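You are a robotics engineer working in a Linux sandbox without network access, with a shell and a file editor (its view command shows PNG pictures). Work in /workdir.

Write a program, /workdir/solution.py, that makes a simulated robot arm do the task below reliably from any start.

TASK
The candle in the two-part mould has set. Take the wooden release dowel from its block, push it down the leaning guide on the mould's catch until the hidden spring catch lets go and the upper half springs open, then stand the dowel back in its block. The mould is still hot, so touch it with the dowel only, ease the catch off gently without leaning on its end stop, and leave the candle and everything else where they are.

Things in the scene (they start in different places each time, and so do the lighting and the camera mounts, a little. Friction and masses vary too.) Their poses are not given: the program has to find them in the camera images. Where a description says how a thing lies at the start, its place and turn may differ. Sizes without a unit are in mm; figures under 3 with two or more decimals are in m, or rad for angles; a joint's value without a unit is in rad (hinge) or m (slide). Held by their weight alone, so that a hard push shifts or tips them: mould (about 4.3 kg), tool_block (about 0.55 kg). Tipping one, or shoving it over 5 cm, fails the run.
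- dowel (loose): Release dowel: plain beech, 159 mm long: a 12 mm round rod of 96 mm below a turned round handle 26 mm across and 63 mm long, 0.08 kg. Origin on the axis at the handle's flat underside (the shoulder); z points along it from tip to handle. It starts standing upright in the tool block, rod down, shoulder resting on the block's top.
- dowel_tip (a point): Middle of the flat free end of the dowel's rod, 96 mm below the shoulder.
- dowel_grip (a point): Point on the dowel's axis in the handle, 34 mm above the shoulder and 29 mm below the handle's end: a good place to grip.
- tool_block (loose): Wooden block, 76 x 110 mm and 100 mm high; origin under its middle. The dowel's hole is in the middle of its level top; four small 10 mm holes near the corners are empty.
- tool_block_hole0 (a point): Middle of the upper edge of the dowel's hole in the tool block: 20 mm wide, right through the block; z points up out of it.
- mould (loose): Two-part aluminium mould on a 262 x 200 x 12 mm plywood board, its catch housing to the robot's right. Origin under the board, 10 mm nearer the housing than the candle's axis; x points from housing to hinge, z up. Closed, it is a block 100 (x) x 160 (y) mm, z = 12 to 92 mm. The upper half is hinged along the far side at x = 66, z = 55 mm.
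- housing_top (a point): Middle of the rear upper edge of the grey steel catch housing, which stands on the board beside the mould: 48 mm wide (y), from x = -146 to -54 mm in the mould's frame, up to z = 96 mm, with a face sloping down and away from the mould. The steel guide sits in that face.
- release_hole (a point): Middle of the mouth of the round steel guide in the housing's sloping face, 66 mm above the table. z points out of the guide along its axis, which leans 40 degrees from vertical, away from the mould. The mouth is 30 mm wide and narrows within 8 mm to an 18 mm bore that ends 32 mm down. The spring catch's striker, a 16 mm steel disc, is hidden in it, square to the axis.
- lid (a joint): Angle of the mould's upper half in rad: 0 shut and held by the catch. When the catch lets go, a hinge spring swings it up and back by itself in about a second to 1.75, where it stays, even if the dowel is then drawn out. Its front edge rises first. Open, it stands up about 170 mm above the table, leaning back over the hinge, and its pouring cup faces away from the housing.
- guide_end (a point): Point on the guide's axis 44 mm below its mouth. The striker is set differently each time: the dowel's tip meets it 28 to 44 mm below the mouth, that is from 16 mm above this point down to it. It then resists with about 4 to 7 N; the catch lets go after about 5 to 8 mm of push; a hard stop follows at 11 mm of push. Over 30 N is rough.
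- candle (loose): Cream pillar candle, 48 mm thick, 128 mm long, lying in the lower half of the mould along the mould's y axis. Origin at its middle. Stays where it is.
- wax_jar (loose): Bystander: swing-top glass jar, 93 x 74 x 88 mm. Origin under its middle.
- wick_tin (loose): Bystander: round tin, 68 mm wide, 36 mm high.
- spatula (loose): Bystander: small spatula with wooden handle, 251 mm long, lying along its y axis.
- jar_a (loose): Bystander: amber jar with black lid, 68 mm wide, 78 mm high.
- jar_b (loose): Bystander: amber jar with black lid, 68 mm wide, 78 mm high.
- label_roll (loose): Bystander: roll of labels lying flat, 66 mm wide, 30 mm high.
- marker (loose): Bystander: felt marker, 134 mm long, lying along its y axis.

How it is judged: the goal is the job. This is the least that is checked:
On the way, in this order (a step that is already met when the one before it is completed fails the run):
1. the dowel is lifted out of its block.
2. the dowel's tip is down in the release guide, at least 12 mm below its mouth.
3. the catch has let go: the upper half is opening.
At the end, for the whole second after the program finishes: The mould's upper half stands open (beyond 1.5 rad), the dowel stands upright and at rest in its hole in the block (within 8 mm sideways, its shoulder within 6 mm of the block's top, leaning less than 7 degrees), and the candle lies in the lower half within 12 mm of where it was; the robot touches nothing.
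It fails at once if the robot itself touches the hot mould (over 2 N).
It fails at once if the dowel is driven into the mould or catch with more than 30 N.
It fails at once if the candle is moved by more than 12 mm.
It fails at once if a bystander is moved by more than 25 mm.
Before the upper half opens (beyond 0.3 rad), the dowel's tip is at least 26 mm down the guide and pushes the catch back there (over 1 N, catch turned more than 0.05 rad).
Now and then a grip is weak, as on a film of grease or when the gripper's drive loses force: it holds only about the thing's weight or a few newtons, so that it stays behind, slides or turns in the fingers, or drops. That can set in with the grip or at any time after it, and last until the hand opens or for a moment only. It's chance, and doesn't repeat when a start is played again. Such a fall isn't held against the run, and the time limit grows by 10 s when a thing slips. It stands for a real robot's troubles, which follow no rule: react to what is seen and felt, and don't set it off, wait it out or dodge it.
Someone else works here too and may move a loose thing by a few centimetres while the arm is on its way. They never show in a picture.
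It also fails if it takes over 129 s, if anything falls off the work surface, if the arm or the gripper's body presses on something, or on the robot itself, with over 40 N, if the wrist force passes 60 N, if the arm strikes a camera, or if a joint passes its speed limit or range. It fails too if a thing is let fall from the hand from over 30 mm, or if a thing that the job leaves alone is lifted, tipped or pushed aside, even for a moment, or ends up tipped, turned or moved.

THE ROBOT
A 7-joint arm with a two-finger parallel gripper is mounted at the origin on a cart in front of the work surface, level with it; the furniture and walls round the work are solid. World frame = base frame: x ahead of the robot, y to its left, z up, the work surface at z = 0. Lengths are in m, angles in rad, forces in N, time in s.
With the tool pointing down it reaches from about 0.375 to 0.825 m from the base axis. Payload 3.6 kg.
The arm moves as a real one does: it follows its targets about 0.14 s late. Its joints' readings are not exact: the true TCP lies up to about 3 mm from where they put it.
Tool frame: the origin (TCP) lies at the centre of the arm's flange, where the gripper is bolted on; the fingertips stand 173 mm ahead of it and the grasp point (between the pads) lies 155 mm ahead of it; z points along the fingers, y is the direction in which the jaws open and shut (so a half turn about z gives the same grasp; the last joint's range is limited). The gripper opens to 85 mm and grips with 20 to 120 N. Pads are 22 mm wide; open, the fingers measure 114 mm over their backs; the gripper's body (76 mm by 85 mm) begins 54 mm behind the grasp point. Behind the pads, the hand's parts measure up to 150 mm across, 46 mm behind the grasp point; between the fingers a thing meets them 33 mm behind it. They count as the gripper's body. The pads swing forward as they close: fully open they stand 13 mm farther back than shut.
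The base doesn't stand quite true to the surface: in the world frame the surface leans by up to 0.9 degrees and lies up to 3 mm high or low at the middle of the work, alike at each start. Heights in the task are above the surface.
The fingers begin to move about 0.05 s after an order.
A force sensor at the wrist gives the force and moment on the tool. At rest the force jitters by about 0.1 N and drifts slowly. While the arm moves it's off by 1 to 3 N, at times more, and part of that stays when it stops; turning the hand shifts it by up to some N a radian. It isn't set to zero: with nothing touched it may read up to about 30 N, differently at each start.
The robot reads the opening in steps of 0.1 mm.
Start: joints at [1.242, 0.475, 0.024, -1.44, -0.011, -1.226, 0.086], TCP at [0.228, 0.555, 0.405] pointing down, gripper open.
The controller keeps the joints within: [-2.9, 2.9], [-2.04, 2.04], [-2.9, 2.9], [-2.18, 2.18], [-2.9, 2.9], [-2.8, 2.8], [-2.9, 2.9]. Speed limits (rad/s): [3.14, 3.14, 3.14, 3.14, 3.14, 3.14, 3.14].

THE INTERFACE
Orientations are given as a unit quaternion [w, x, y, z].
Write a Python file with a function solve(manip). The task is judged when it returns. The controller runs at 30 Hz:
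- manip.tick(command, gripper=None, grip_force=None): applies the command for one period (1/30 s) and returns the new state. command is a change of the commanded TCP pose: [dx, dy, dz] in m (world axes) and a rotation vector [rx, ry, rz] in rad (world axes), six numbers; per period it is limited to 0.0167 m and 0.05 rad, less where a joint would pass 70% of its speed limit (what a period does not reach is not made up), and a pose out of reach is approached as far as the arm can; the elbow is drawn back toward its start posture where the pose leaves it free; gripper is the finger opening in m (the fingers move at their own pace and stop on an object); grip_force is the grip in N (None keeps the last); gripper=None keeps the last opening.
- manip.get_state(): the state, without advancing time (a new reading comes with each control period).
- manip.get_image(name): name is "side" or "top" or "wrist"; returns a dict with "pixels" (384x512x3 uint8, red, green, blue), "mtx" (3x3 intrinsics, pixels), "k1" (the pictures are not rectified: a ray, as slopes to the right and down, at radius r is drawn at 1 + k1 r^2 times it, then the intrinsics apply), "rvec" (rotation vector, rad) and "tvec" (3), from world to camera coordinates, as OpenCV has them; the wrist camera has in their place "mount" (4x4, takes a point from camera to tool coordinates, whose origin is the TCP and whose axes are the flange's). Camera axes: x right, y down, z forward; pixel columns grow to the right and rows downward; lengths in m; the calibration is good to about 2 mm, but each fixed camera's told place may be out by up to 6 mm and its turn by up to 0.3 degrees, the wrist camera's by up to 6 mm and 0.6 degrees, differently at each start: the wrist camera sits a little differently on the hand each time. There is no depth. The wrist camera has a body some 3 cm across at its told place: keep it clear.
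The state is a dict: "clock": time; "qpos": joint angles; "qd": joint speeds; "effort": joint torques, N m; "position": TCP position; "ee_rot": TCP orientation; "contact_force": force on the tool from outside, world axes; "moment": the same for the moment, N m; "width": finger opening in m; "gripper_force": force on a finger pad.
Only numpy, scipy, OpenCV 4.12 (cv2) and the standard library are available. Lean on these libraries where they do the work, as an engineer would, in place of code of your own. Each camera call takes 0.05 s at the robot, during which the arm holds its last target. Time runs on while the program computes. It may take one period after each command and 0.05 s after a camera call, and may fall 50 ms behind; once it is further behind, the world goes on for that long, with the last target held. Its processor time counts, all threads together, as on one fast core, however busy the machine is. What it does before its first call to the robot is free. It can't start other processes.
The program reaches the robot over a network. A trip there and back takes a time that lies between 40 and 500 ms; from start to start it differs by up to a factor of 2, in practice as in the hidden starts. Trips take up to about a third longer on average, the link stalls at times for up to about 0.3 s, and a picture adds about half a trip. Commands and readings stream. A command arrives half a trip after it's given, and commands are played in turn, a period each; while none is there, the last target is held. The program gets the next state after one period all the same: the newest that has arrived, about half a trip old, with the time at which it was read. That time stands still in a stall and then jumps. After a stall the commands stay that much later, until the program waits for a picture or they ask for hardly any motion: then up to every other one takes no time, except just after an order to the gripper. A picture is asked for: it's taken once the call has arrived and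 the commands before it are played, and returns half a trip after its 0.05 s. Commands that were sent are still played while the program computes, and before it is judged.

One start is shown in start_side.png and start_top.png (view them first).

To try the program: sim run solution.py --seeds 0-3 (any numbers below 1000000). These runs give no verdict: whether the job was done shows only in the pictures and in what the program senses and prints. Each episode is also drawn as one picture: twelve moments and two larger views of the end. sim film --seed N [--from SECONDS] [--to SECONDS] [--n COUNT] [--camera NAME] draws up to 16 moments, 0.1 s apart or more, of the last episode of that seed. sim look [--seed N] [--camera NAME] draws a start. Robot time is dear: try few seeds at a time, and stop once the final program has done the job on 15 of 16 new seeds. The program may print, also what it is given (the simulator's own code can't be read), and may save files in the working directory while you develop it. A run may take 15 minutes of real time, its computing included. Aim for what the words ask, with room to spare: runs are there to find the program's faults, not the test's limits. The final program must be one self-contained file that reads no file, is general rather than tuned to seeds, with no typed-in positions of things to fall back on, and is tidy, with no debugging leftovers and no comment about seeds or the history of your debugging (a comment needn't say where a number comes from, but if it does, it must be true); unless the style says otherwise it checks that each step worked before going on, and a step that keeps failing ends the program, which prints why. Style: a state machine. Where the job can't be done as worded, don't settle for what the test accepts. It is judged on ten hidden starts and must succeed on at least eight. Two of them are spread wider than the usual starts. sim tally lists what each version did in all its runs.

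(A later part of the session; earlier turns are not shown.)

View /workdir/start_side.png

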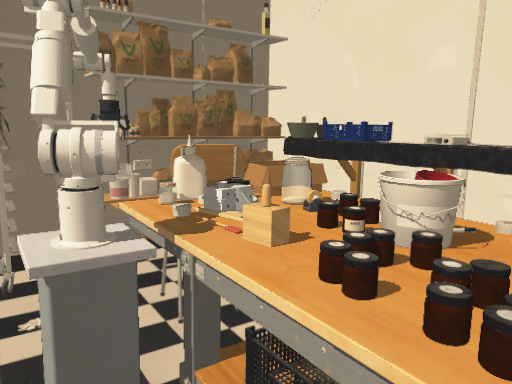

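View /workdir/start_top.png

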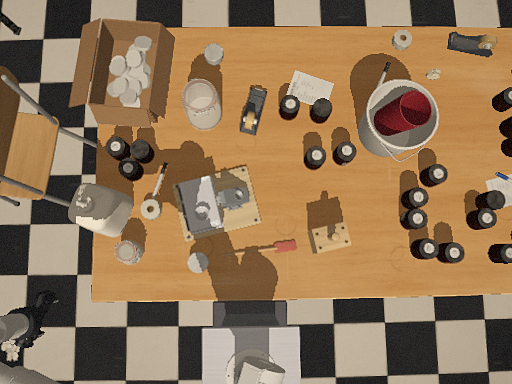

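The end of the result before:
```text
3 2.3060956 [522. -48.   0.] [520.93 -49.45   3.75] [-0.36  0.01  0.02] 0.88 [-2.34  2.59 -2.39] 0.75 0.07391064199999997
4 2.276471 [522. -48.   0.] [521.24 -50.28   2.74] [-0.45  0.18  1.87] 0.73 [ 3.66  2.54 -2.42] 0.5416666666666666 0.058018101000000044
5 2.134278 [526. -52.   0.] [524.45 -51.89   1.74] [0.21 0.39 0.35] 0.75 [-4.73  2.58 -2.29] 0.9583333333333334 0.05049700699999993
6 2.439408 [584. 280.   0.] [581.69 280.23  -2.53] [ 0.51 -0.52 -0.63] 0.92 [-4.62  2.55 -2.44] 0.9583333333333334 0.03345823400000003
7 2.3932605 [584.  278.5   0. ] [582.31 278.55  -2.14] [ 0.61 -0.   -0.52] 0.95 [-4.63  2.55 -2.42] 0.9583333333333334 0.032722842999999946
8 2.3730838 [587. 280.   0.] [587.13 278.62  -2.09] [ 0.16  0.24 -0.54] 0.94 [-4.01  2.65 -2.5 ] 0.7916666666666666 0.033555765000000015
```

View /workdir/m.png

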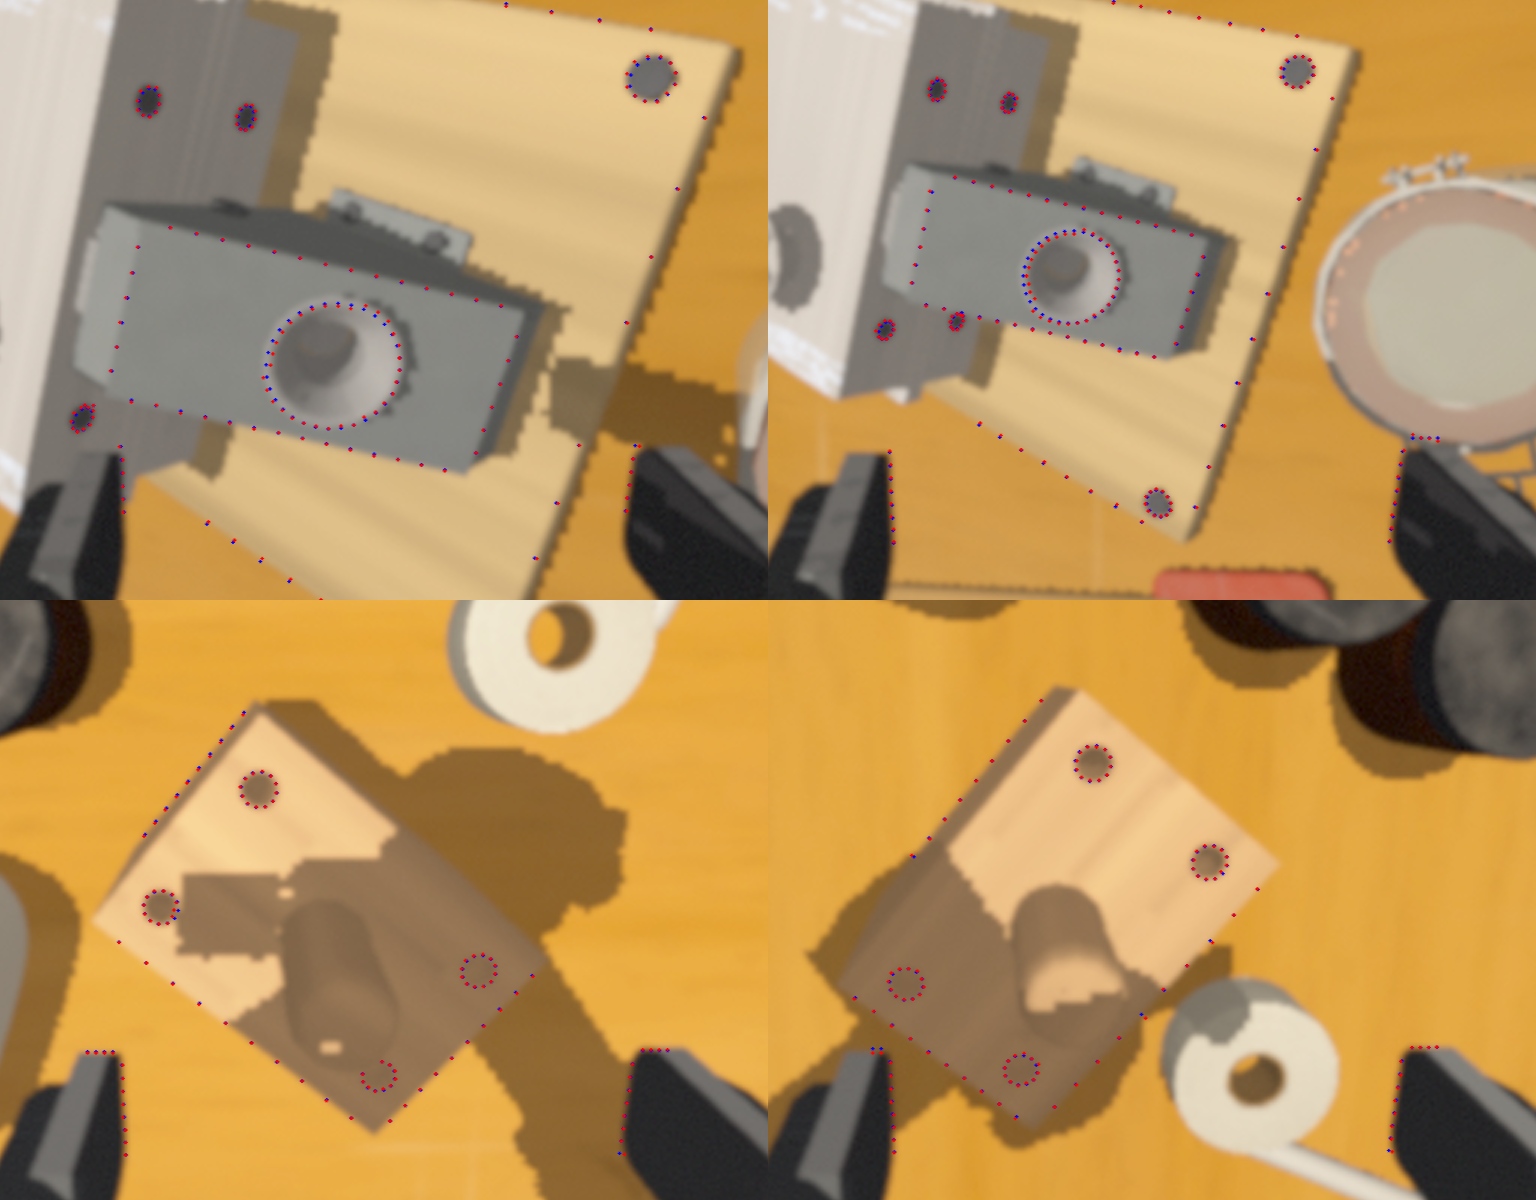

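```bash
cd /workdir; cat > p2_main.py <<'E'

import pickle,time
np.set_printoptions(precision=2,suppress=True,linewidth=150)
def frame(z,x):
    z=unit(np.array(z,float));y=unit(np.cross(z,x));return np.c_[np.cross(y,z),y,z]
def tool_pose(s): return pose(Rotation.from_quat(s['ee_rot'],scalar_first=True).as_matrix(),s['position'])
def solve(m):
    log=[];ims=[]
    try: run(m,log,ims)
    finally: pickle.dump((log,ims),open('d/p2_%d.pkl'%time.time_ns(),'wb'))
def run(m,log,ims):
    C=[tool_pose(m.get_state()),np.zeros(3),'']
    def tick(c,**k):
        s=m.tick(c,**k);log.append((C[2],np.array(c),s));return s
    def wait(t,**k):
        for i in range(int(t*30)): s=tick([0]*6,**k)
        return s
    def go(T,v=.3,w=.4):
        dp=T[:3,3]-C[0][:3,3];dr=Rotation.from_matrix(T[:3,:3]@C[0][:3,:3].T).as_rotvec()
        n=int(30*max(.5,1.5*np.linalg.norm(dp)/v,1.5*np.linalg.norm(dr)/1.));t=np.linspace(0,1,n+1)
        for d in np.diff(3*t*t-2*t**3): tick(np.r_[dp*d,dr*d])
        C[0]=T.copy();wait(w)
    def look(tag,n='wrist'):
        im=m.get_image(n);s=m.get_state();ims.append((tag,im,s))
        if n!='wrist': return View(im)
        C[0]=tool_pose(s);im=dict(im);im['mount']=pose(None,-C[1])@im['mount'];return View(im,C[0].copy())
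    def loc(v,T0,tpl,o):
        yaw=np.arctan2(T0[1,0],T0[0,0])
        T,s=match(v,tpl,T0[:3,3],(.06,.06),yaw+np.radians(np.arange(-20,21,2)),.0015)
        x,q=fit([(v,o,lambda x:T@nudge(x))],np.array([.01,.01,.005,.01,.01,.05]));T=T@nudge(x);print(ims[-1][0],m.get_state()['clock'],T[:3,3]*1e3,s,q,apply(T,[-.1155,0,.066])*1e3);return T
    v=look('top','top')
    M,_=match(v,MOULD_TEMPLATE,np.array([.57,0,0]),(.22,.35),np.radians(np.arange(30,151,4)),.004)
    B,_=match(v,BLOCK_TEMPLATE,np.array([.55,0,0]),(.28,.55),np.radians(np.arange(0,180,5)),.0025)
    D=frame(-EZ,EX)
    go(pose(frame(-EZ,[1,2,0]),[.36,.32,.48]),w=0)
    go(pose(frame(-EZ,EY),B[:3,3]+EZ*.40));v=look('b0')
    y,q=fit([(v,finger_outline,lambda x:v.tool@pose(None,x))],np.array([.004]*3),(14,5,2));print('fing',y*1e3,q);C[1]=y
    v.camera=v.tool@pose(None,-y)@ims[-1][1]['mount']
    B=loc(v,B,BLOCK_TEMPLATE,block_outline)
    go(pose(D,apply(B,[0,0,.1])+EZ*.25));B=loc(look('b1'),B,BLOCK_TEMPLATE,block_outline)
    H=apply(B,[0,0,.1])
    go(pose(D,H+EZ*.193),.1);B=loc(look('b2'),B,BLOCK_TEMPLATE,block_outline)
    C[2]='grip';s=wait(1.6,gripper=0,grip_force=60);print(s['width'],s['gripper_force']);look('g')
    C[2]='lift';go(pose(D,H+EZ*.32),.15);B=loc(look('b3'),B,BLOCK_TEMPLATE,block_outline)
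    C[2]='go';go(pose(D,H+EZ*.38),w=0)
    def at(d):
        a=M[:3,:3]@GUIDE_AXIS;return pose(frame(-a,-M[:3,1]),apply(M,[-.1155,0,.066])+a*(.289+d))
    go(at(.16),w=0)
    go(at(.05));M=loc(look('m0'),M,MOULD_TEMPLATE,mould_outline)
    go(at(.012));M=loc(look('m1'),M,MOULD_TEMPLATE,mould_outline)
    go(at(.004));look('m2');C[2]='ins';a=M[:3,:3]@GUIDE_AXIS
    f0=wait(.3)['contact_force']
    go(at(-.018),.02,1);look('m3');C[2]='push';n=0
    for i in range(400):
        s=tick(np.r_[-a*.003/30,0,0,0]);f=(s['contact_force']-f0)@a;n+=f>2.5 or n>10
        if f>14 or n>70:break
    wait(1);look('m4');look('t','top');C[2]='out'
    go(at(.05),.08);look('m5');go(at(.16),w=0);go(pose(D,H+EZ*.38),w=0);go(pose(D,H+EZ*.31));B=loc(look('b4'),B,BLOCK_TEMPLATE,block_outline)
    H=apply(B,[0,0,.1]);go(pose(D,H+EZ*.295));C[2]='down';f0=wait(.3)['contact_force'];go(pose(D,H+EZ*.2),.06,.8)
    for i in range(150):
        s=tick(np.r_[-EZ*.004/30,0,0,0])
        if (s['contact_force']-f0)[2]>3:break
    wait(1.5);C[2]='open';wait(1.2,gripper=.085);look('r');go(pose(D,H+EZ*.27));look('e');look('t','top');look('s','side')
E
(cat vis1.py; tail -n +2 vis2.py; cat p2_main.py) > p2.py; time sim run p2.py --seeds 3-4; python3 -c "
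import pickle,cv2,numpy as np,glob
I=[]
for f in sorted(glob.glob('d/p2*')):
  log,ims=pickle.load(open(f,'rb'))
  I+=[i[1]['pixels'][...,::-1] for i in ims if i[0] in ('b2','b3','m0','m4','m5','e')]
cv2.imwrite('m.png',np.vstack([np.hstack(I[k:k+3]) for k in (0,3,6,9)]))"
```

View /workdir/m.png

```text
seed 3: stopped at 2.33 s: the program stopped with an error, or used up its computing time (2.33 s, 0.11 s of it while the program computed)
  peaks (forces smoothed over 0.04 s; joint_speed as a share of its limit): {'wrist_N': 1.61, 'joint_speed': 0.14}
  printed:
    Traceback (most recent call last):
      File "/workdir/p2.py", line 218, in solve
        try: run(m,log,ims)
             ~~~^^^^^^^^^^^
      File "/workdir/p2.py", line 244, in run
        go(pose(frame(-EZ,[1,2,0]),[.36,.32,.48]),w=0)
        ~~^^^^^^^^^^^^^^^^^^^^^^^^^^^^^^^^^^^^^^^^^^^^
      File "/workdir/p2.py", line 231, in go
        C[0]=T.copy();wait(w)
                      ~~~~^^^
      File "/workdir/p2.py", line 226, in wait
        return s
               ^
    UnboundLocalError: cannot access local variable 's' where it is not associated with a value
seed 4: stopped at 2.37 s: the program stopped with an error, or used up its computing time (2.37 s, 0.12 s of it while the program computed)
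  peaks (forces smoothed over 0.04 s; joint_speed as a share of its limit): {'wrist_N': 1.61, 'joint_speed': 0.14}
  printed:
    Traceback (most recent call last):
      File "/workdir/p2.py", line 218, in solve
        try: run(m,log,ims)
             ~~~^^^^^^^^^^^
      File "/workdir/p2.py", line 244, in run
        go(pose(frame(-EZ,[1,2,0]),[.36,.32,.48]),w=0)
        ~~^^^^^^^^^^^^^^^^^^^^^^^^^^^^^^^^^^^^^^^^^^^^
      File "/workdir/p2.py", line 231, in go
        C[0]=T.copy();wait(w)
                      ~~~~^^^
      File "/workdir/p2.py", line 226, in wait
        return s
               ^
    UnboundLocalError: cannot access local variable 's' where it is not associated with a value
seed 3 drawn, picture: /workdir/pics/film_4_3.png
seed 4 drawn, picture: /workdir/pics/film_4_4.png
2 run

real	0m13.592s
user	0m0.026s
sys	0m0.007s
Traceback (most recent call last):
  File "<string>", line 7, in <module>
    cv2.imwrite('m.png',np.vstack([np.hstack(I[k:k+3]) for k in (0,3,6,9)]))
                                   ~~~~~~~~~^^^^^^^^^^
ValueError: need at least one array to concatenate
```

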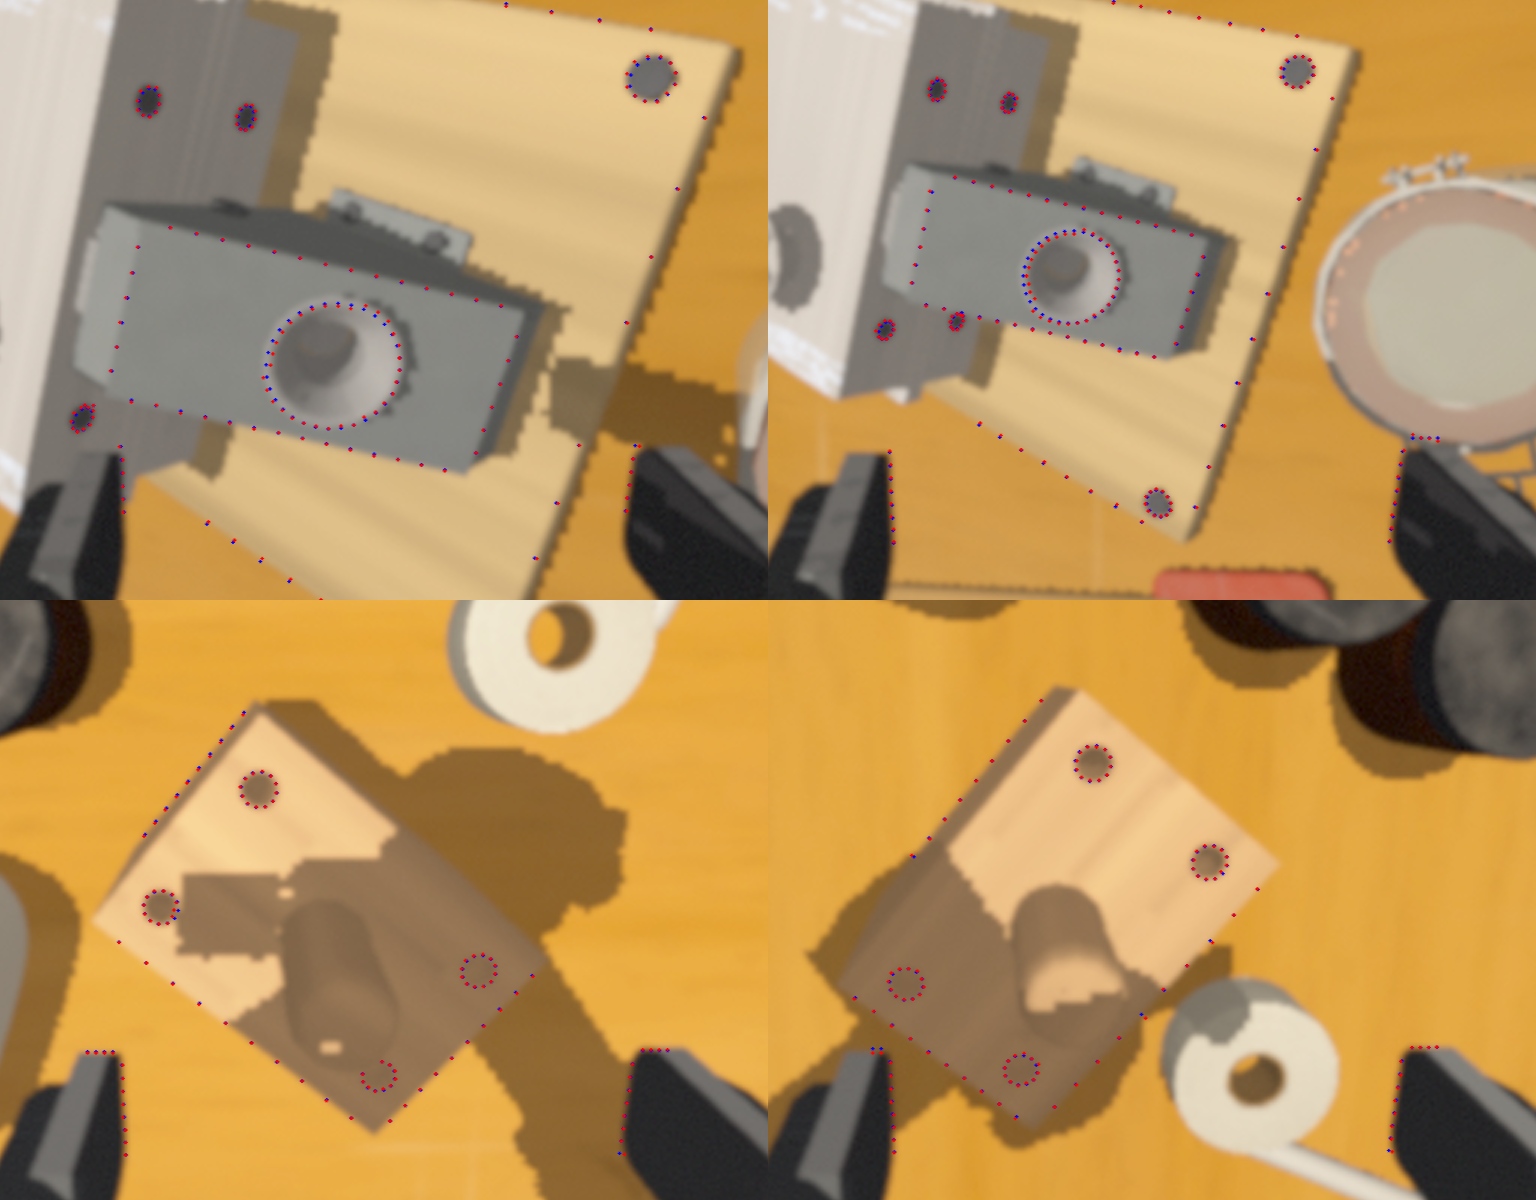

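```bash
cd /workdir; rm d/p2_*; sed -i 's/^        return s$/        return m.get_state()/' p2_main.py
(cat vis1.py; tail -n +2 vis2.py; cat p2_main.py) > p2.py; time sim run p2.py --seeds 3-4; python3 -c "
import pickle,cv2,numpy as np,glob
I=[]
for f in sorted(glob.glob('d/p2*')):
  log,ims=pickle.load(open(f,'rb'))
  I+=[i[1]['pixels'][...,::-1] for i in ims if i[0] in ('b2','b3','m0','m4','m5','e')]
cv2.imwrite('m.png',np.vstack([np.hstack(I[k:k+3]) for k in (0,3,6,9)]))"
```

View /workdir/m.png

```text
seed 3: ran (61.96 s, 0.32 s of it while the program computed)
  peaks (forces smoothed over 0.04 s; joint_speed as a share of its limit): {'wrist_N': 28.21, 'joint_speed': 0.62}
  printed:
    fing [-0.86  0.89 -3.6 ] 0.9583333333333334
    b0 6.2417 [ 437.59 -253.32    4.08] 2.4348235 0.9545454545454546 [ 330.12 -295.4    70.24]
    b1 9.9333 [ 438.53 -253.53    4.98] 2.3887985 0.9090909090909091 [ 331.5  -295.56   71.88]
    b2 12.05 [ 438.6  -253.81    5.07] 2.2508037 0.875 [ 331.61 -295.75   72.07]
    0.02457 58.84202528279275
    b3 17.075 [ 438.35 -253.04    4.51] 2.3491309 0.9318181818181818 [ 331.12 -294.71   71.3 ]
    m0 21.0083 [665.39 -34.87   2.63] 2.1047108 0.7530864197530864 [ 665.47 -150.2    68.94]
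    m1 22.85 [664.82 -37.45   1.84] 2.0589855 0.7160493827160493 [ 665.75 -152.96   67.81]
    b4 46.6333 [ 438.84 -249.96    3.27] 2.3727984 0.8863636363636364 [ 332.06 -292.34   70.33]
seed 4: ran (60.23 s, 0.32 s of it while the program computed)
  peaks (forces smoothed over 0.04 s; joint_speed as a share of its limit): {'wrist_N': 18.68, 'joint_speed': 0.3}
  printed:
    fing [0.22 0.72 3.57] 1.0
    b0 7.1083 [ 533.93 -389.12    4.78] 2.5 1.0 [ 638.77 -437.19   71.06]
    b1 10.7083 [ 535.32 -389.76    6.63] 2.5 1.0 [ 640.35 -438.58   72.06]
    b2 12.8583 [ 535.43 -389.95    6.76] 2.429054 0.8974358974358975 [ 640.68 -438.59   71.98]
    0.02457 58.85180540703004
    b3 17.8917 [ 534.93 -389.41    5.93] 2.3963563 0.8589743589743589 [ 640.32 -437.68   71.2 ]
    m0 21.4167 [615.1   -1.71   1.58] 2.1999602 0.6975308641975309 [ 580.05 -111.61   67.83]
    m1 23.3167 [614.97  -7.73   1.53] 2.029382 0.6851851851851852 [ 579.4  -117.31   68.03]
    b4 45.4917 [ 534.91 -388.27    4.22] 2.358705 0.8076923076923077 [ 640.3  -436.65   69.42]
seed 3 drawn, picture: /workdir/pics/film_6_3.png
seed 4 drawn, picture: /workdir/pics/film_6_4.png
2 run

real	1m32.547s
user	0m0.021s
sys	0m0.007s
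```

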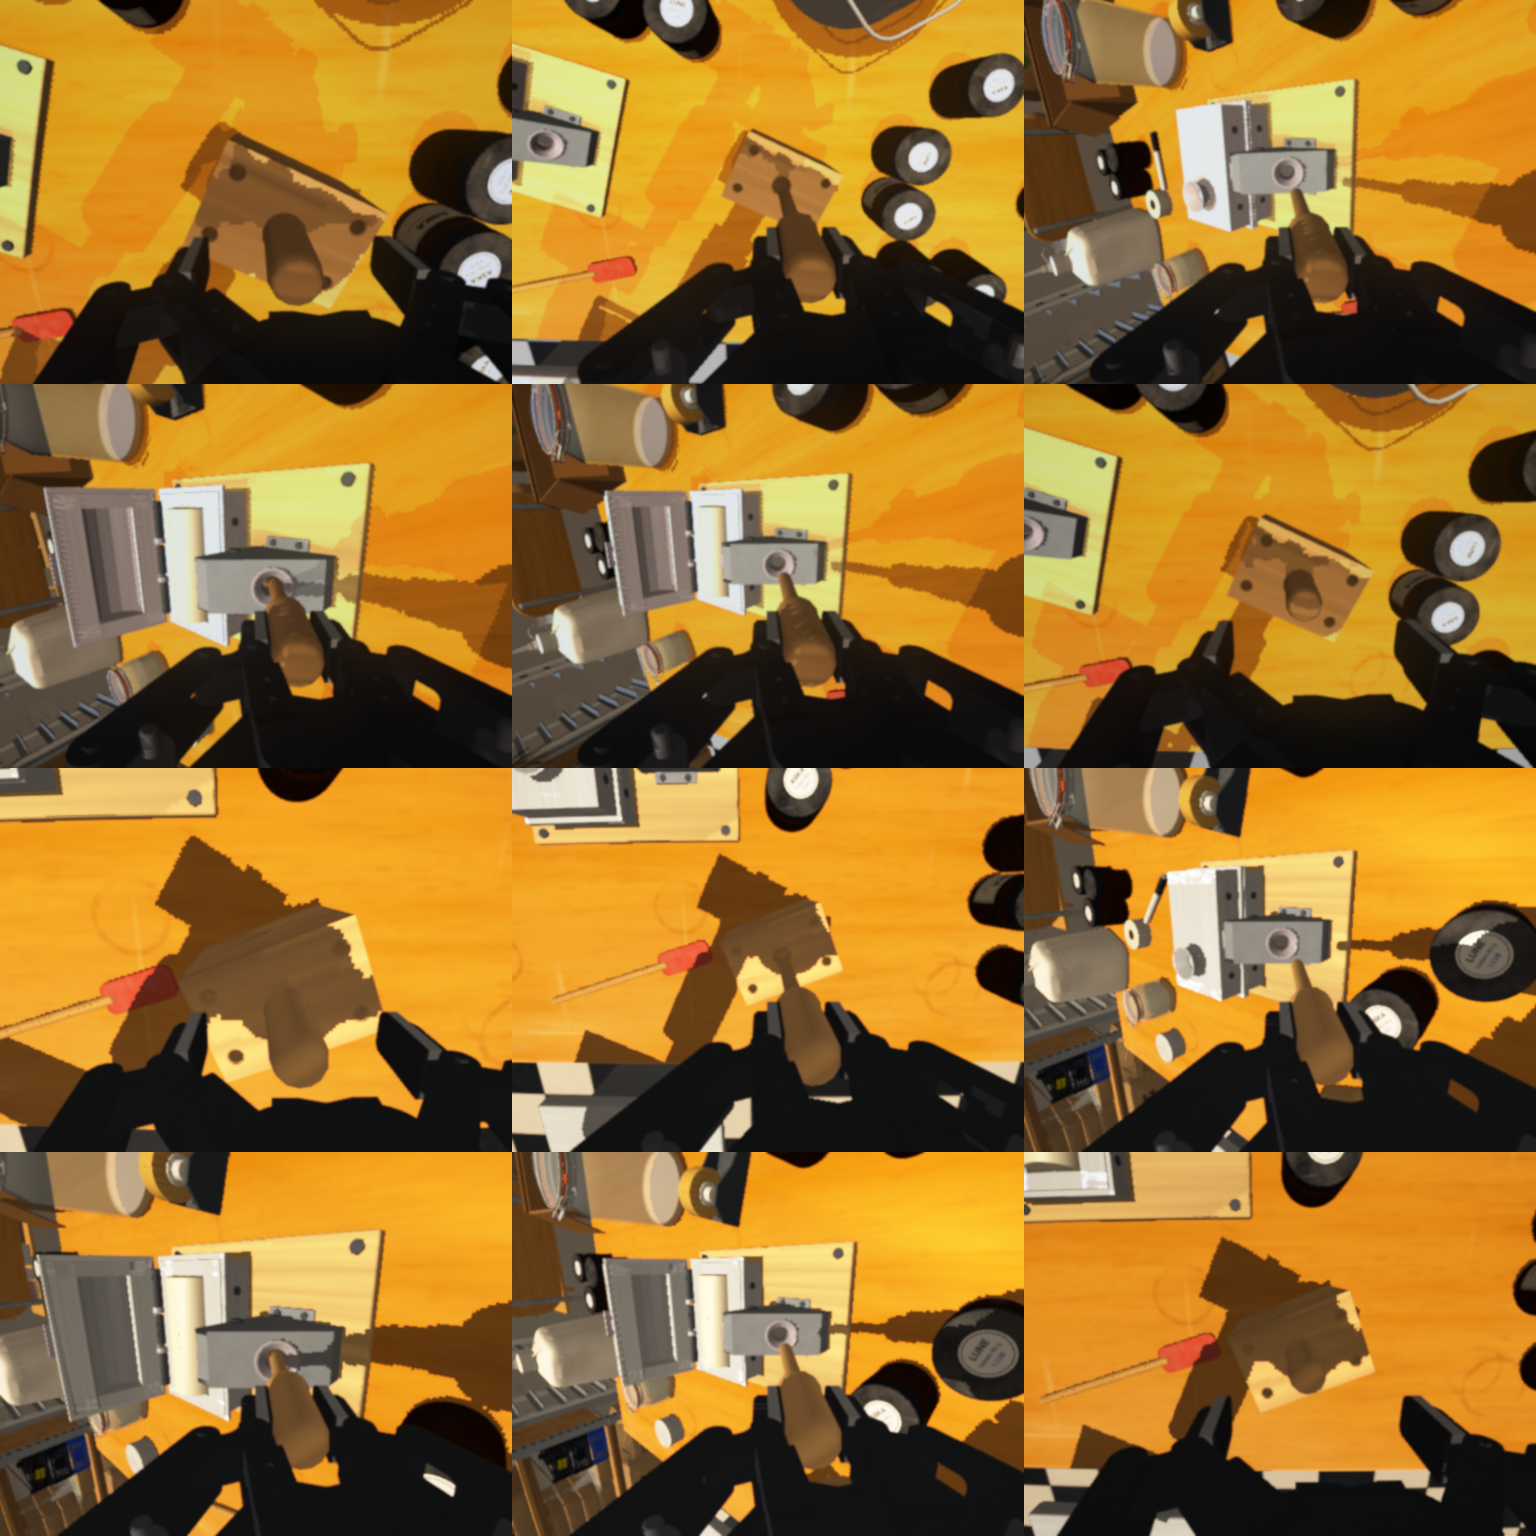

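```bash
cd /workdir; cat > t3.py <<'E'
from p2 import *
import glob
for f in sorted(glob.glob('d/p2*')):
  log,ims=pickle.load(open(f,'rb'));print(f)
  for ph,st in (('ins',8),('push',7),('down',6)):
    L=[l for l in log if l[0]==ph];T=tool_pose(L[0][2]);f0=L[0][2]['contact_force'];c=np.cumsum([l[1][:3] for l in L],0);print(ph)
    for i in range(0,len(L),st):
        s=L[i][2];print(round(s['clock'],2),round(c[i]@T[:3,2]*1e3,1),(s['position']-T[:3,3])@T[:3,:3]*1e3,(s['contact_force']-f0)@T[:3,:3])
  for t,im,s in ims:
    if t in('m0','m1','b4'):
        print(t,s['clock'],s['position']*1e3,abs(s['qd']).max())
        for l in [l for l in log if -1<l[2]['clock']-s['clock']<.45][::4]: print('   ',l[2]['clock'],l[2]['position']*1e3,abs(l[2]['qd']).max().round(3))
E
python3 t3.py
```

```text
d/p2_1799214973283812759.pkl
ins
25.12 0.0 [0. 0. 0.] [0. 0. 0.]
25.34 0.0 [ 0. -0.  0.] [-0.35  0.03  0.18]
25.62 1.6 [ 0.   -0.01  0.  ] [-0.03 -0.19 -0.02]
25.93 5.6 [-0.01  0.05  0.13] [-0.08 -0.16 -0.16]
26.13 10.8 [-0.    0.1   0.36] [-0.38 -0.19  0.09]
26.47 15.9 [-0.18 -0.06  2.72] [-0.48  0.01 -0.01]
26.71 19.7 [-0.36  1.04  6.79] [ 0.07 -0.23  0.01]
26.95 20.9 [-0.26  0.97 11.21] [-0.38 -0.13 -0.14]
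27.25 20.9 [-0.2   0.85 16.9 ] [ 0.02 -0.43 -0.16]
27.48 20.9 [-0.22  0.97 19.85] [-0.07  0.08 -0.11]
27.79 20.9 [-0.13  0.68 21.09] [0.06 0.17 0.02]
push
28.82 0.1 [0. 0. 0.] [0. 0. 0.]
29.08 0.8 [-0.    0.01 -0.01] [-0.2  -0.16 -0.23]
29.32 1.5 [-0.    0.01 -0.01] [-0.    0.13 -0.39]
29.51 2.2 [ 0.04  0.03 -0.01] [-0.15  0.28 -0.3 ]
29.78 2.9 [-0.04 -0.13  0.64] [-0.24 -0.02 -0.38]
30.02 3.6 [-0.06 -0.17  1.02] [-0.11  0.13 -0.44]
30.24 4.3 [-0.07 -0.01  1.68] [-0.03 -0.19  0.22]
30.48 5.0 [-0.08  0.22  2.47] [-0.16 -0.1   0.44]
30.68 5.7 [-0.11  0.34  2.98] [-0.2  -0.3   0.27]
30.95 6.4 [-0.06  0.15  3.97] [-0.1  -0.43  0.35]
31.14 7.1 [-0.02 -0.03  4.69] [-0.47 -0.21  0.05]
31.41 7.8 [-0.01 -0.07  5.53] [-0.34 -0.15 -0.06]
31.63 8.5 [-0.02 -0.06  6.2 ] [-0.29  0.05 -0.09]
31.87 9.2 [-0.02 -0.04  6.88] [-0.17  0.16 -0.03]
32.1 9.9 [-0.03 -0.02  7.57] [-0.28  0.04 -0.08]
32.33 10.6 [-0.04  0.    8.24] [-0.26  0.12  0.1 ]
32.56 11.3 [-0.02 -0.05  8.94] [-0.28  0.24 -0.05]
32.82 12.0 [-0.01 -0.08  9.73] [-0.55 -0.03 -0.07]
33.06 12.7 [-0.01 -0.09 10.46] [-0.38  0.04  0.05]
33.25 13.4 [-0.01 -0.09 11.03] [-0.01 -0.02 -0.23]
33.52 14.1 [-0.01 -0.1  11.84] [-0.51 -0.03 -0.04]
33.76 14.8 [-0.01 -0.09 12.56] [-0.33  0.02 -0.01]
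33.84 15.5 [-0.01 -0.09 12.81] [-0.14 -0.17 -0.36]
34.23 16.2 [-0.03  0.11 13.63] [-0.31 -0.22 -3.02]
34.46 16.9 [-0.02  0.17 14.11] [-0.52  0.42 -3.17]
34.69 17.6 [-0.03  0.23 14.74] [-0.3   0.53 -3.85]
34.88 18.3 [-0.03  0.18 15.36] [-0.35  1.15 -4.07]
35.08 19.0 [-0.02  0.13 15.98] [-0.1   1.49 -4.43]
35.33 19.7 [-0.01  0.06 16.8 ] [-0.22  1.86 -4.55]
35.61 20.4 [-0.01  0.05 17.64] [-0.27  2.06 -4.73]
35.86 21.1 [-0.02  0.05 18.39] [-0.17  2.2  -5.07]
36.08 21.8 [-0.01  0.05 18.99] [-0.34  1.97 -5.63]
36.33 22.5 [-0.02  0.12 19.64] [-0.46  1.91 -5.69]
36.56 22.8 [-0.03  0.15 20.26] [-0.52  1.84 -6.04]
36.78 22.8 [-0.02  0.15 20.87] [ 0.05  1.67 -6.34]
37.0 22.8 [-0.02  0.17 21.47] [-0.22  2.05 -6.56]
37.26 22.8 [-0.02  0.18 22.11] [-0.44  1.75 -6.86]
down
46.4 0.0 [0. 0. 0.] [0. 0. 0.]
46.62 0.0 [-0.12 -0.55  7.56] [ 0.13 -0.25 -0.34]
46.83 0.9 [-0.17 -0.62  8.63] [ 0.19 -0.27 -0.55]
47.0 5.1 [-0.34 -0.73  8.98] [ 0.21 -0.   -0.77]
47.19 12.3 [-0.5  -0.87  9.35] [ 0.02  0.13 -0.57]
47.4 21.7 [-0.67 -0.98  9.77] [ 0.01  0.12 -0.77]
47.61 32.7 [-0.02 -0.5  11.12] [ 0.01 -0.12 -0.29]
47.83 44.5 [ 0.6  -0.11 16.65] [ 0.56 -0.58 -0.16]
47.99 56.5 [ 0.2  -0.37 24.15] [ 0.29  0.35 -0.48]
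48.23 68.0 [-0.02 -0.52 36.29] [-0.06 -0.31 -1.02]
48.42 78.2 [-0.08 -0.55 47.35] [ 1.14 -0.01 -1.04]
48.6 86.6 [-0.1  -0.55 56.98] [-0.13 -0.32 -0.43]
48.83 92.4 [-0.12 -0.58 70.15] [ 0.05  0.2  -0.86]
49.02 94.9 [-0.12 -0.58 81.14] [ 0.34  0.13 -0.59]
49.23 95.0 [-0.13 -0.58 90.63] [ 0.23 -0.24 -0.3 ]
49.4 95.0 [-0.13 -0.59 97.17] [ 0.34 -0.17 -0.86]
49.61 95.0 [ -0.14  -0.58 102.13] [ 0.6   0.22 -0.28]
49.83 95.0 [ -0.13  -0.57 103.56] [ 0.09  0.06 -0.5 ]
50.02 95.7 [ -0.2   -0.63 103.72] [ 0.19 -0.16 -0.6 ]
50.17 96.5 [ -0.26  -0.66 103.84] [ 0.2   0.07 -0.48]
50.42 97.3 [ -0.37  -0.73 104.  ] [ 0.17  0.05 -0.32]
50.62 98.1 [ -0.38  -0.73 104.36] [ 0.05 -0.27 -0.24]
50.82 98.9 [ -0.23  -0.64 104.93] [ 0.18 -0.14 -0.31]
51.02 99.7 [ -0.09  -0.54 105.48] [ 0.43  0.06 -0.25]
51.2 100.5 [  0.05  -0.45 106.01] [ 0.29 -0.09 -0.27]
51.39 101.3 [  0.21  -0.34 106.58] [ 0.37 -0.39 -0.6 ]
51.55 102.1 [  0.19  -0.37 106.98] [ 0.22 -0.32 -4.11]
51.74 102.1 [  0.16  -0.43 107.1 ] [ 0.44 -0.66 -8.22]
52.01 102.1 [  0.19  -0.47 107.17] [  0.53  -1.   -12.94]
52.23 102.1 [  0.2   -0.52 107.25] [ -0.7   -2.13 -17.39]
52.34 102.1 [  0.21  -0.56 107.26] [ -0.84  -2.14 -18.51]
52.62 102.1 [  0.19  -0.58 107.27] [ -0.78  -2.31 -18.74]
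52.83 102.1 [  0.17  -0.59 107.27] [ -0.41  -1.96 -19.  ]
53.01 102.1 [  0.16  -0.6  107.28] [ -0.45  -2.01 -19.2 ]
m0 21.3583 [ 495.04 -318.46  325.58] 0.002603715122081628
    20.3667 [ 473.6  -375.42  399.23] 0.444
    20.4917 [ 480.86 -356.54  375.03] 0.606
    21.55 [ 495.2  -318.18  325.47] 0.007
    21.7 [ 495.5  -317.7   325.45] 0.006
    21.8 [ 495.7  -317.4   325.45] 0.004
m1 23.25 [ 521.09 -295.52  298.64] 0.0008542395857811338
    22.275 [ 504.97 -309.19  315.98] 0.116
    23.3917 [ 520.99 -295.42  298.51] 0.002
    23.5 [ 521.19 -295.06  298.52] 0.008
    23.6 [ 521.4  -294.68  298.52] 0.006
b4 45.4917 [ 535.84 -389.83  416.79] 0.001278819072596798
    44.5167 [ 538.37 -386.61  479.91] 0.31
    45.55 [ 535.86 -389.83  416.74] 0.002
    45.6833 [ 535.87 -389.85  416.7 ] 0.001
    45.8083 [ 535.87 -389.86  416.67] 0.001
    45.9333 [ 535.87 -389.86  416.68] 0.001
d/p2_1799214974755175131.pkl
ins
24.62 0.0 [0. 0. 0.] [0. 0. 0.]
24.89 0.0 [-0.    0.01  0.01] [-0.11  0.09  0.08]
25.15 1.6 [0.   0.01 0.01] [ 0.17 -0.41 -0.08]
25.43 5.6 [-0.   -0.04 -0.03] [-0.15 -0.23 -0.18]
25.71 10.9 [-0.01 -0.07  0.1 ] [-0.11  0.06 -0.19]
25.9 16.1 [ 0.35 -0.07  0.49] [ 0.33 -0.06 -0.7 ]
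26.25 20.2 [0.04 0.85 8.07] [ 0.13 -0.15 -0.11]
26.52 21.8 [-0.11  1.54 14.3 ] [-0.38  0.13 -0.05]
26.78 21.8 [-0.27  0.96 18.55] [ 0.34 -0.13  0.12]
27.05 21.8 [-0.38  0.35 21.11] [ 0.26 -0.01 -0.16]
27.26 21.8 [-0.41  0.27 21.73] [ 0.05  0.4  -0.09]
push
28.35 0.1 [0. 0. 0.] [0. 0. 0.]
28.57 0.8 [-0.05 -0.02 -0.01] [0.06 0.15 0.32]
28.84 1.5 [ 0.1  -0.06 -0.4 ] [ 0.07 -0.02  0.24]
29.1 2.2 [ 0.13 -0.08 -0.39] [ 0.09 -0.06  0.23]
29.31 2.9 [ 0.19 -0.2  -0.21] [ 0.01 -0.15  0.09]
29.57 3.6 [ 0.57 -0.2  -0.  ] [ 0.34 -0.33  0.24]
29.8 4.3 [ 0.32 -0.07  1.42] [-0.13 -0.24  0.17]
30.02 5.0 [0.21 0.01 2.41] [-0.02 -0.35  0.05]
30.24 5.7 [0.17 0.05 3.17] [ 0.09 -0.35 -0.08]
30.48 6.4 [0.16 0.09 3.93] [0.18 0.21 0.08]
30.73 7.1 [0.16 0.12 4.73] [-0.   -0.06  0.04]
30.95 7.8 [0.17 0.15 5.44] [ 0.13 -0.34  0.22]
31.19 8.5 [0.17 0.18 6.2 ] [-0.1  -0.3   0.28]
31.43 9.2 [ 0.16 -0.07  6.61] [ 0.05 -0.06  0.14]
31.66 9.9 [ 0.16 -0.05  7.34] [-0.03 -0.37  0.14]
31.89 10.6 [ 0.16 -0.02  8.07] [0.14 0.06 0.21]
32.13 11.3 [0.16 0.01 8.83] [-0.16 -0.04 -0.05]
32.32 12.0 [0.16 0.02 9.4 ] [0.08 0.   0.23]
32.59 12.7 [ 0.17  0.06 10.26] [-0.16  0.18  0.16]
32.8 13.4 [ 0.16  0.08 10.85] [-0.32 -0.03 -0.07]
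33.04 14.1 [ 0.16 -0.13 11.32] [ 0.03 -0.2   0.04]
33.27 14.8 [ 0.16 -0.1  12.05] [ 0.08 -0.37 -0.03]
33.52 15.5 [ 0.16 -0.08 12.8 ] [ 0.09 -0.14  0.01]
33.68 16.2 [ 0.16 -0.07 13.31] [-0.01 -0.09  0.45]
33.95 16.9 [ 0.16 -0.04 14.14] [0.13 0.22 0.43]
34.23 17.6 [ 0.16 -0.03 14.99] [ 0.06 -0.16  0.18]
34.43 18.3 [ 0.16 -0.01 15.63] [-0.14 -0.18  0.16]
34.69 19.0 [ 0.16  0.01 16.36] [ 0.01 -0.21 -0.79]
34.92 19.7 [ 0.04  0.24 16.7 ] [ 0.3  -0.79 -2.58]
35.13 20.4 [ 0.05  0.28 17.43] [ 0.08 -0.12 -3.09]
35.32 21.1 [ 0.04  0.32 18.  ] [ 0.02  0.24 -3.39]
35.57 21.8 [ 0.03  0.34 18.78] [ 0.3   0.57 -3.99]
35.82 22.5 [ 0.04  0.31 19.58] [ 0.28  1.17 -4.26]
36.09 23.2 [ 0.07  0.21 20.48] [ 0.3   1.27 -4.51]
36.33 23.9 [ 0.09 -0.03 21.04] [-0.06  1.67 -4.62]
36.56 24.6 [ 0.08 -0.   21.71] [ 0.07  1.67 -5.23]
36.77 25.3 [ 0.08  0.01 22.29] [-0.27  1.75 -5.57]
37.0 26.0 [ 0.06  0.06 22.92] [-0.39  1.92 -5.83]
37.24 26.4 [ 0.05  0.09 23.59] [-0.03  1.38 -5.79]
37.5 26.4 [ 0.04  0.12 24.32] [ 0.28  1.58 -6.18]
37.73 26.4 [ 0.03  0.15 24.99] [ 0.17  1.61 -6.41]
37.96 26.4 [ 0.02  0.16 25.38] [ 0.02  1.89 -6.38]
down
47.57 0.0 [0. 0. 0.] [0. 0. 0.]
47.77 0.0 [-0.96  4.55  1.75] [ 0.16 -0.24 -0.59]
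47.97 0.9 [-0.96  4.99  1.91] [ 0.26 -0.4  -0.72]
48.17 5.1 [-0.94  5.    1.91] [ 0.13 -0.4  -0.7 ]
48.38 12.3 [-0.93  5.03  1.91] [ 0.19 -0.68 -0.72]
48.57 21.7 [-0.98  5.03  2.09] [-0.18 -0.55 -0.91]
48.77 32.7 [-0.36  5.33  3.85] [-0.25 -0.4  -0.79]
48.98 44.5 [0.06 5.48 9.9 ] [ 0.36  0.12 -0.98]
49.12 56.5 [-0.42  5.25 16.18] [-0.03 -0.12 -0.38]
49.35 68.0 [-0.72  5.06 27.26] [-0.12 -0.73 -0.73]
49.53 78.2 [-0.8   4.98 37.64] [-0.11 -0.61 -1.06]
49.77 86.6 [-0.82  4.92 51.55] [ 0.03 -0.02 -0.63]
49.98 92.4 [-0.81  4.87 63.85] [ 0.16  0.13 -0.15]
50.18 94.9 [-0.8   4.84 75.22] [ 0.25 -0.75 -0.63]
50.33 95.0 [-0.79  4.82 82.03] [-0.07 -0.44 -0.63]
50.58 95.0 [-0.78  4.78 91.65] [ 0.07 -0.6  -0.73]
50.78 95.0 [-0.78  4.77 95.82] [ 0.15 -0.36 -0.8 ]
50.98 95.0 [-0.85  4.74 96.89] [-0.07 -0.34 -0.77]
51.18 95.7 [-1.13  4.6  97.2 ] [-0.02 -0.51 -0.84]
51.38 96.5 [-1.39  4.48 97.46] [ 0.17 -0.25 -0.79]
51.55 97.3 [-1.62  4.38 97.67] [-0.12 -0.59 -0.44]
51.75 98.1 [-1.2   4.57 97.45] [ 0.1  -0.37 -0.7 ]
51.97 98.9 [-0.94  4.69 98.05] [-0.02 -0.18 -0.76]
52.18 99.7 [-0.82  4.75 98.82] [-0.07 -0.48 -0.89]
52.37 100.5 [-0.73  4.78 99.49] [-0.19 -0.53 -0.41]
52.58 101.3 [ -0.62   4.83 100.22] [-0.03 -0.72 -0.61]
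52.72 102.1 [ -0.54   4.86 100.73] [ 0.05 -0.56 -1.03]
52.95 102.9 [ -0.39   4.93 101.54] [-0.18 -0.35 -0.73]
53.17 103.7 [ -0.24   4.99 102.28] [-0.32 -0.35 -0.86]
53.38 104.3 [ -0.15   5.03 102.77] [-0.08 -0.8  -5.  ]
53.57 104.3 [ -0.16   5.02 102.88] [  0.13  -1.24 -11.83]
53.78 104.3 [ -0.17   5.01 102.98] [ -1.64  -2.52 -19.37]
53.98 104.3 [ -0.15   4.95 103.07] [ -3.24  -3.64 -25.6 ]
54.18 104.3 [ -0.19   4.91 103.08] [ -3.42  -3.66 -26.97]
54.38 104.3 [ -0.24   4.88 103.09] [ -2.88  -3.59 -27.73]
54.58 104.3 [ -0.28   4.86 103.1 ] [ -2.58  -3.19 -28.28]
54.73 104.3 [ -0.32   4.83 103.11] [ -2.54  -3.04 -28.93]
m0 20.9333 [ 658.64 -371.17  328.21] 0.015912467630820177
    19.9583 [ 660.35 -433.05  397.23] 1.689
    21.0417 [ 659.12 -370.22  328.24] 0.009
    21.1333 [ 659.35 -369.75  328.23] 0.006
    21.2917 [ 659.51 -369.42  328.22] 0.002
m1 22.7833 [ 665.9  -341.66  300.08] 0.004391293571029028
    21.7917 [ 660.34 -365.35  323.98] 0.13
    21.925 [ 662.36 -357.45  316.17] 0.215
    22.9333 [ 666.09 -341.29  300.09] 0.003
    23.1333 [ 666.2  -341.08  300.09] 0.001
b4 46.6333 [ 441.86 -239.01  402.23] 0.017632623871478324
    45.65 [ 443.79 -239.39  466.9 ] 0.284
    45.775 [ 440.03 -242.97  450.42] 0.446
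    46.775 [ 441.55 -240.02  402.55] 0.008
    46.9 [ 441.74 -240.17  402.82] 0.004
    47.0417 [ 441.76 -240.35  402.96] 0.003
```

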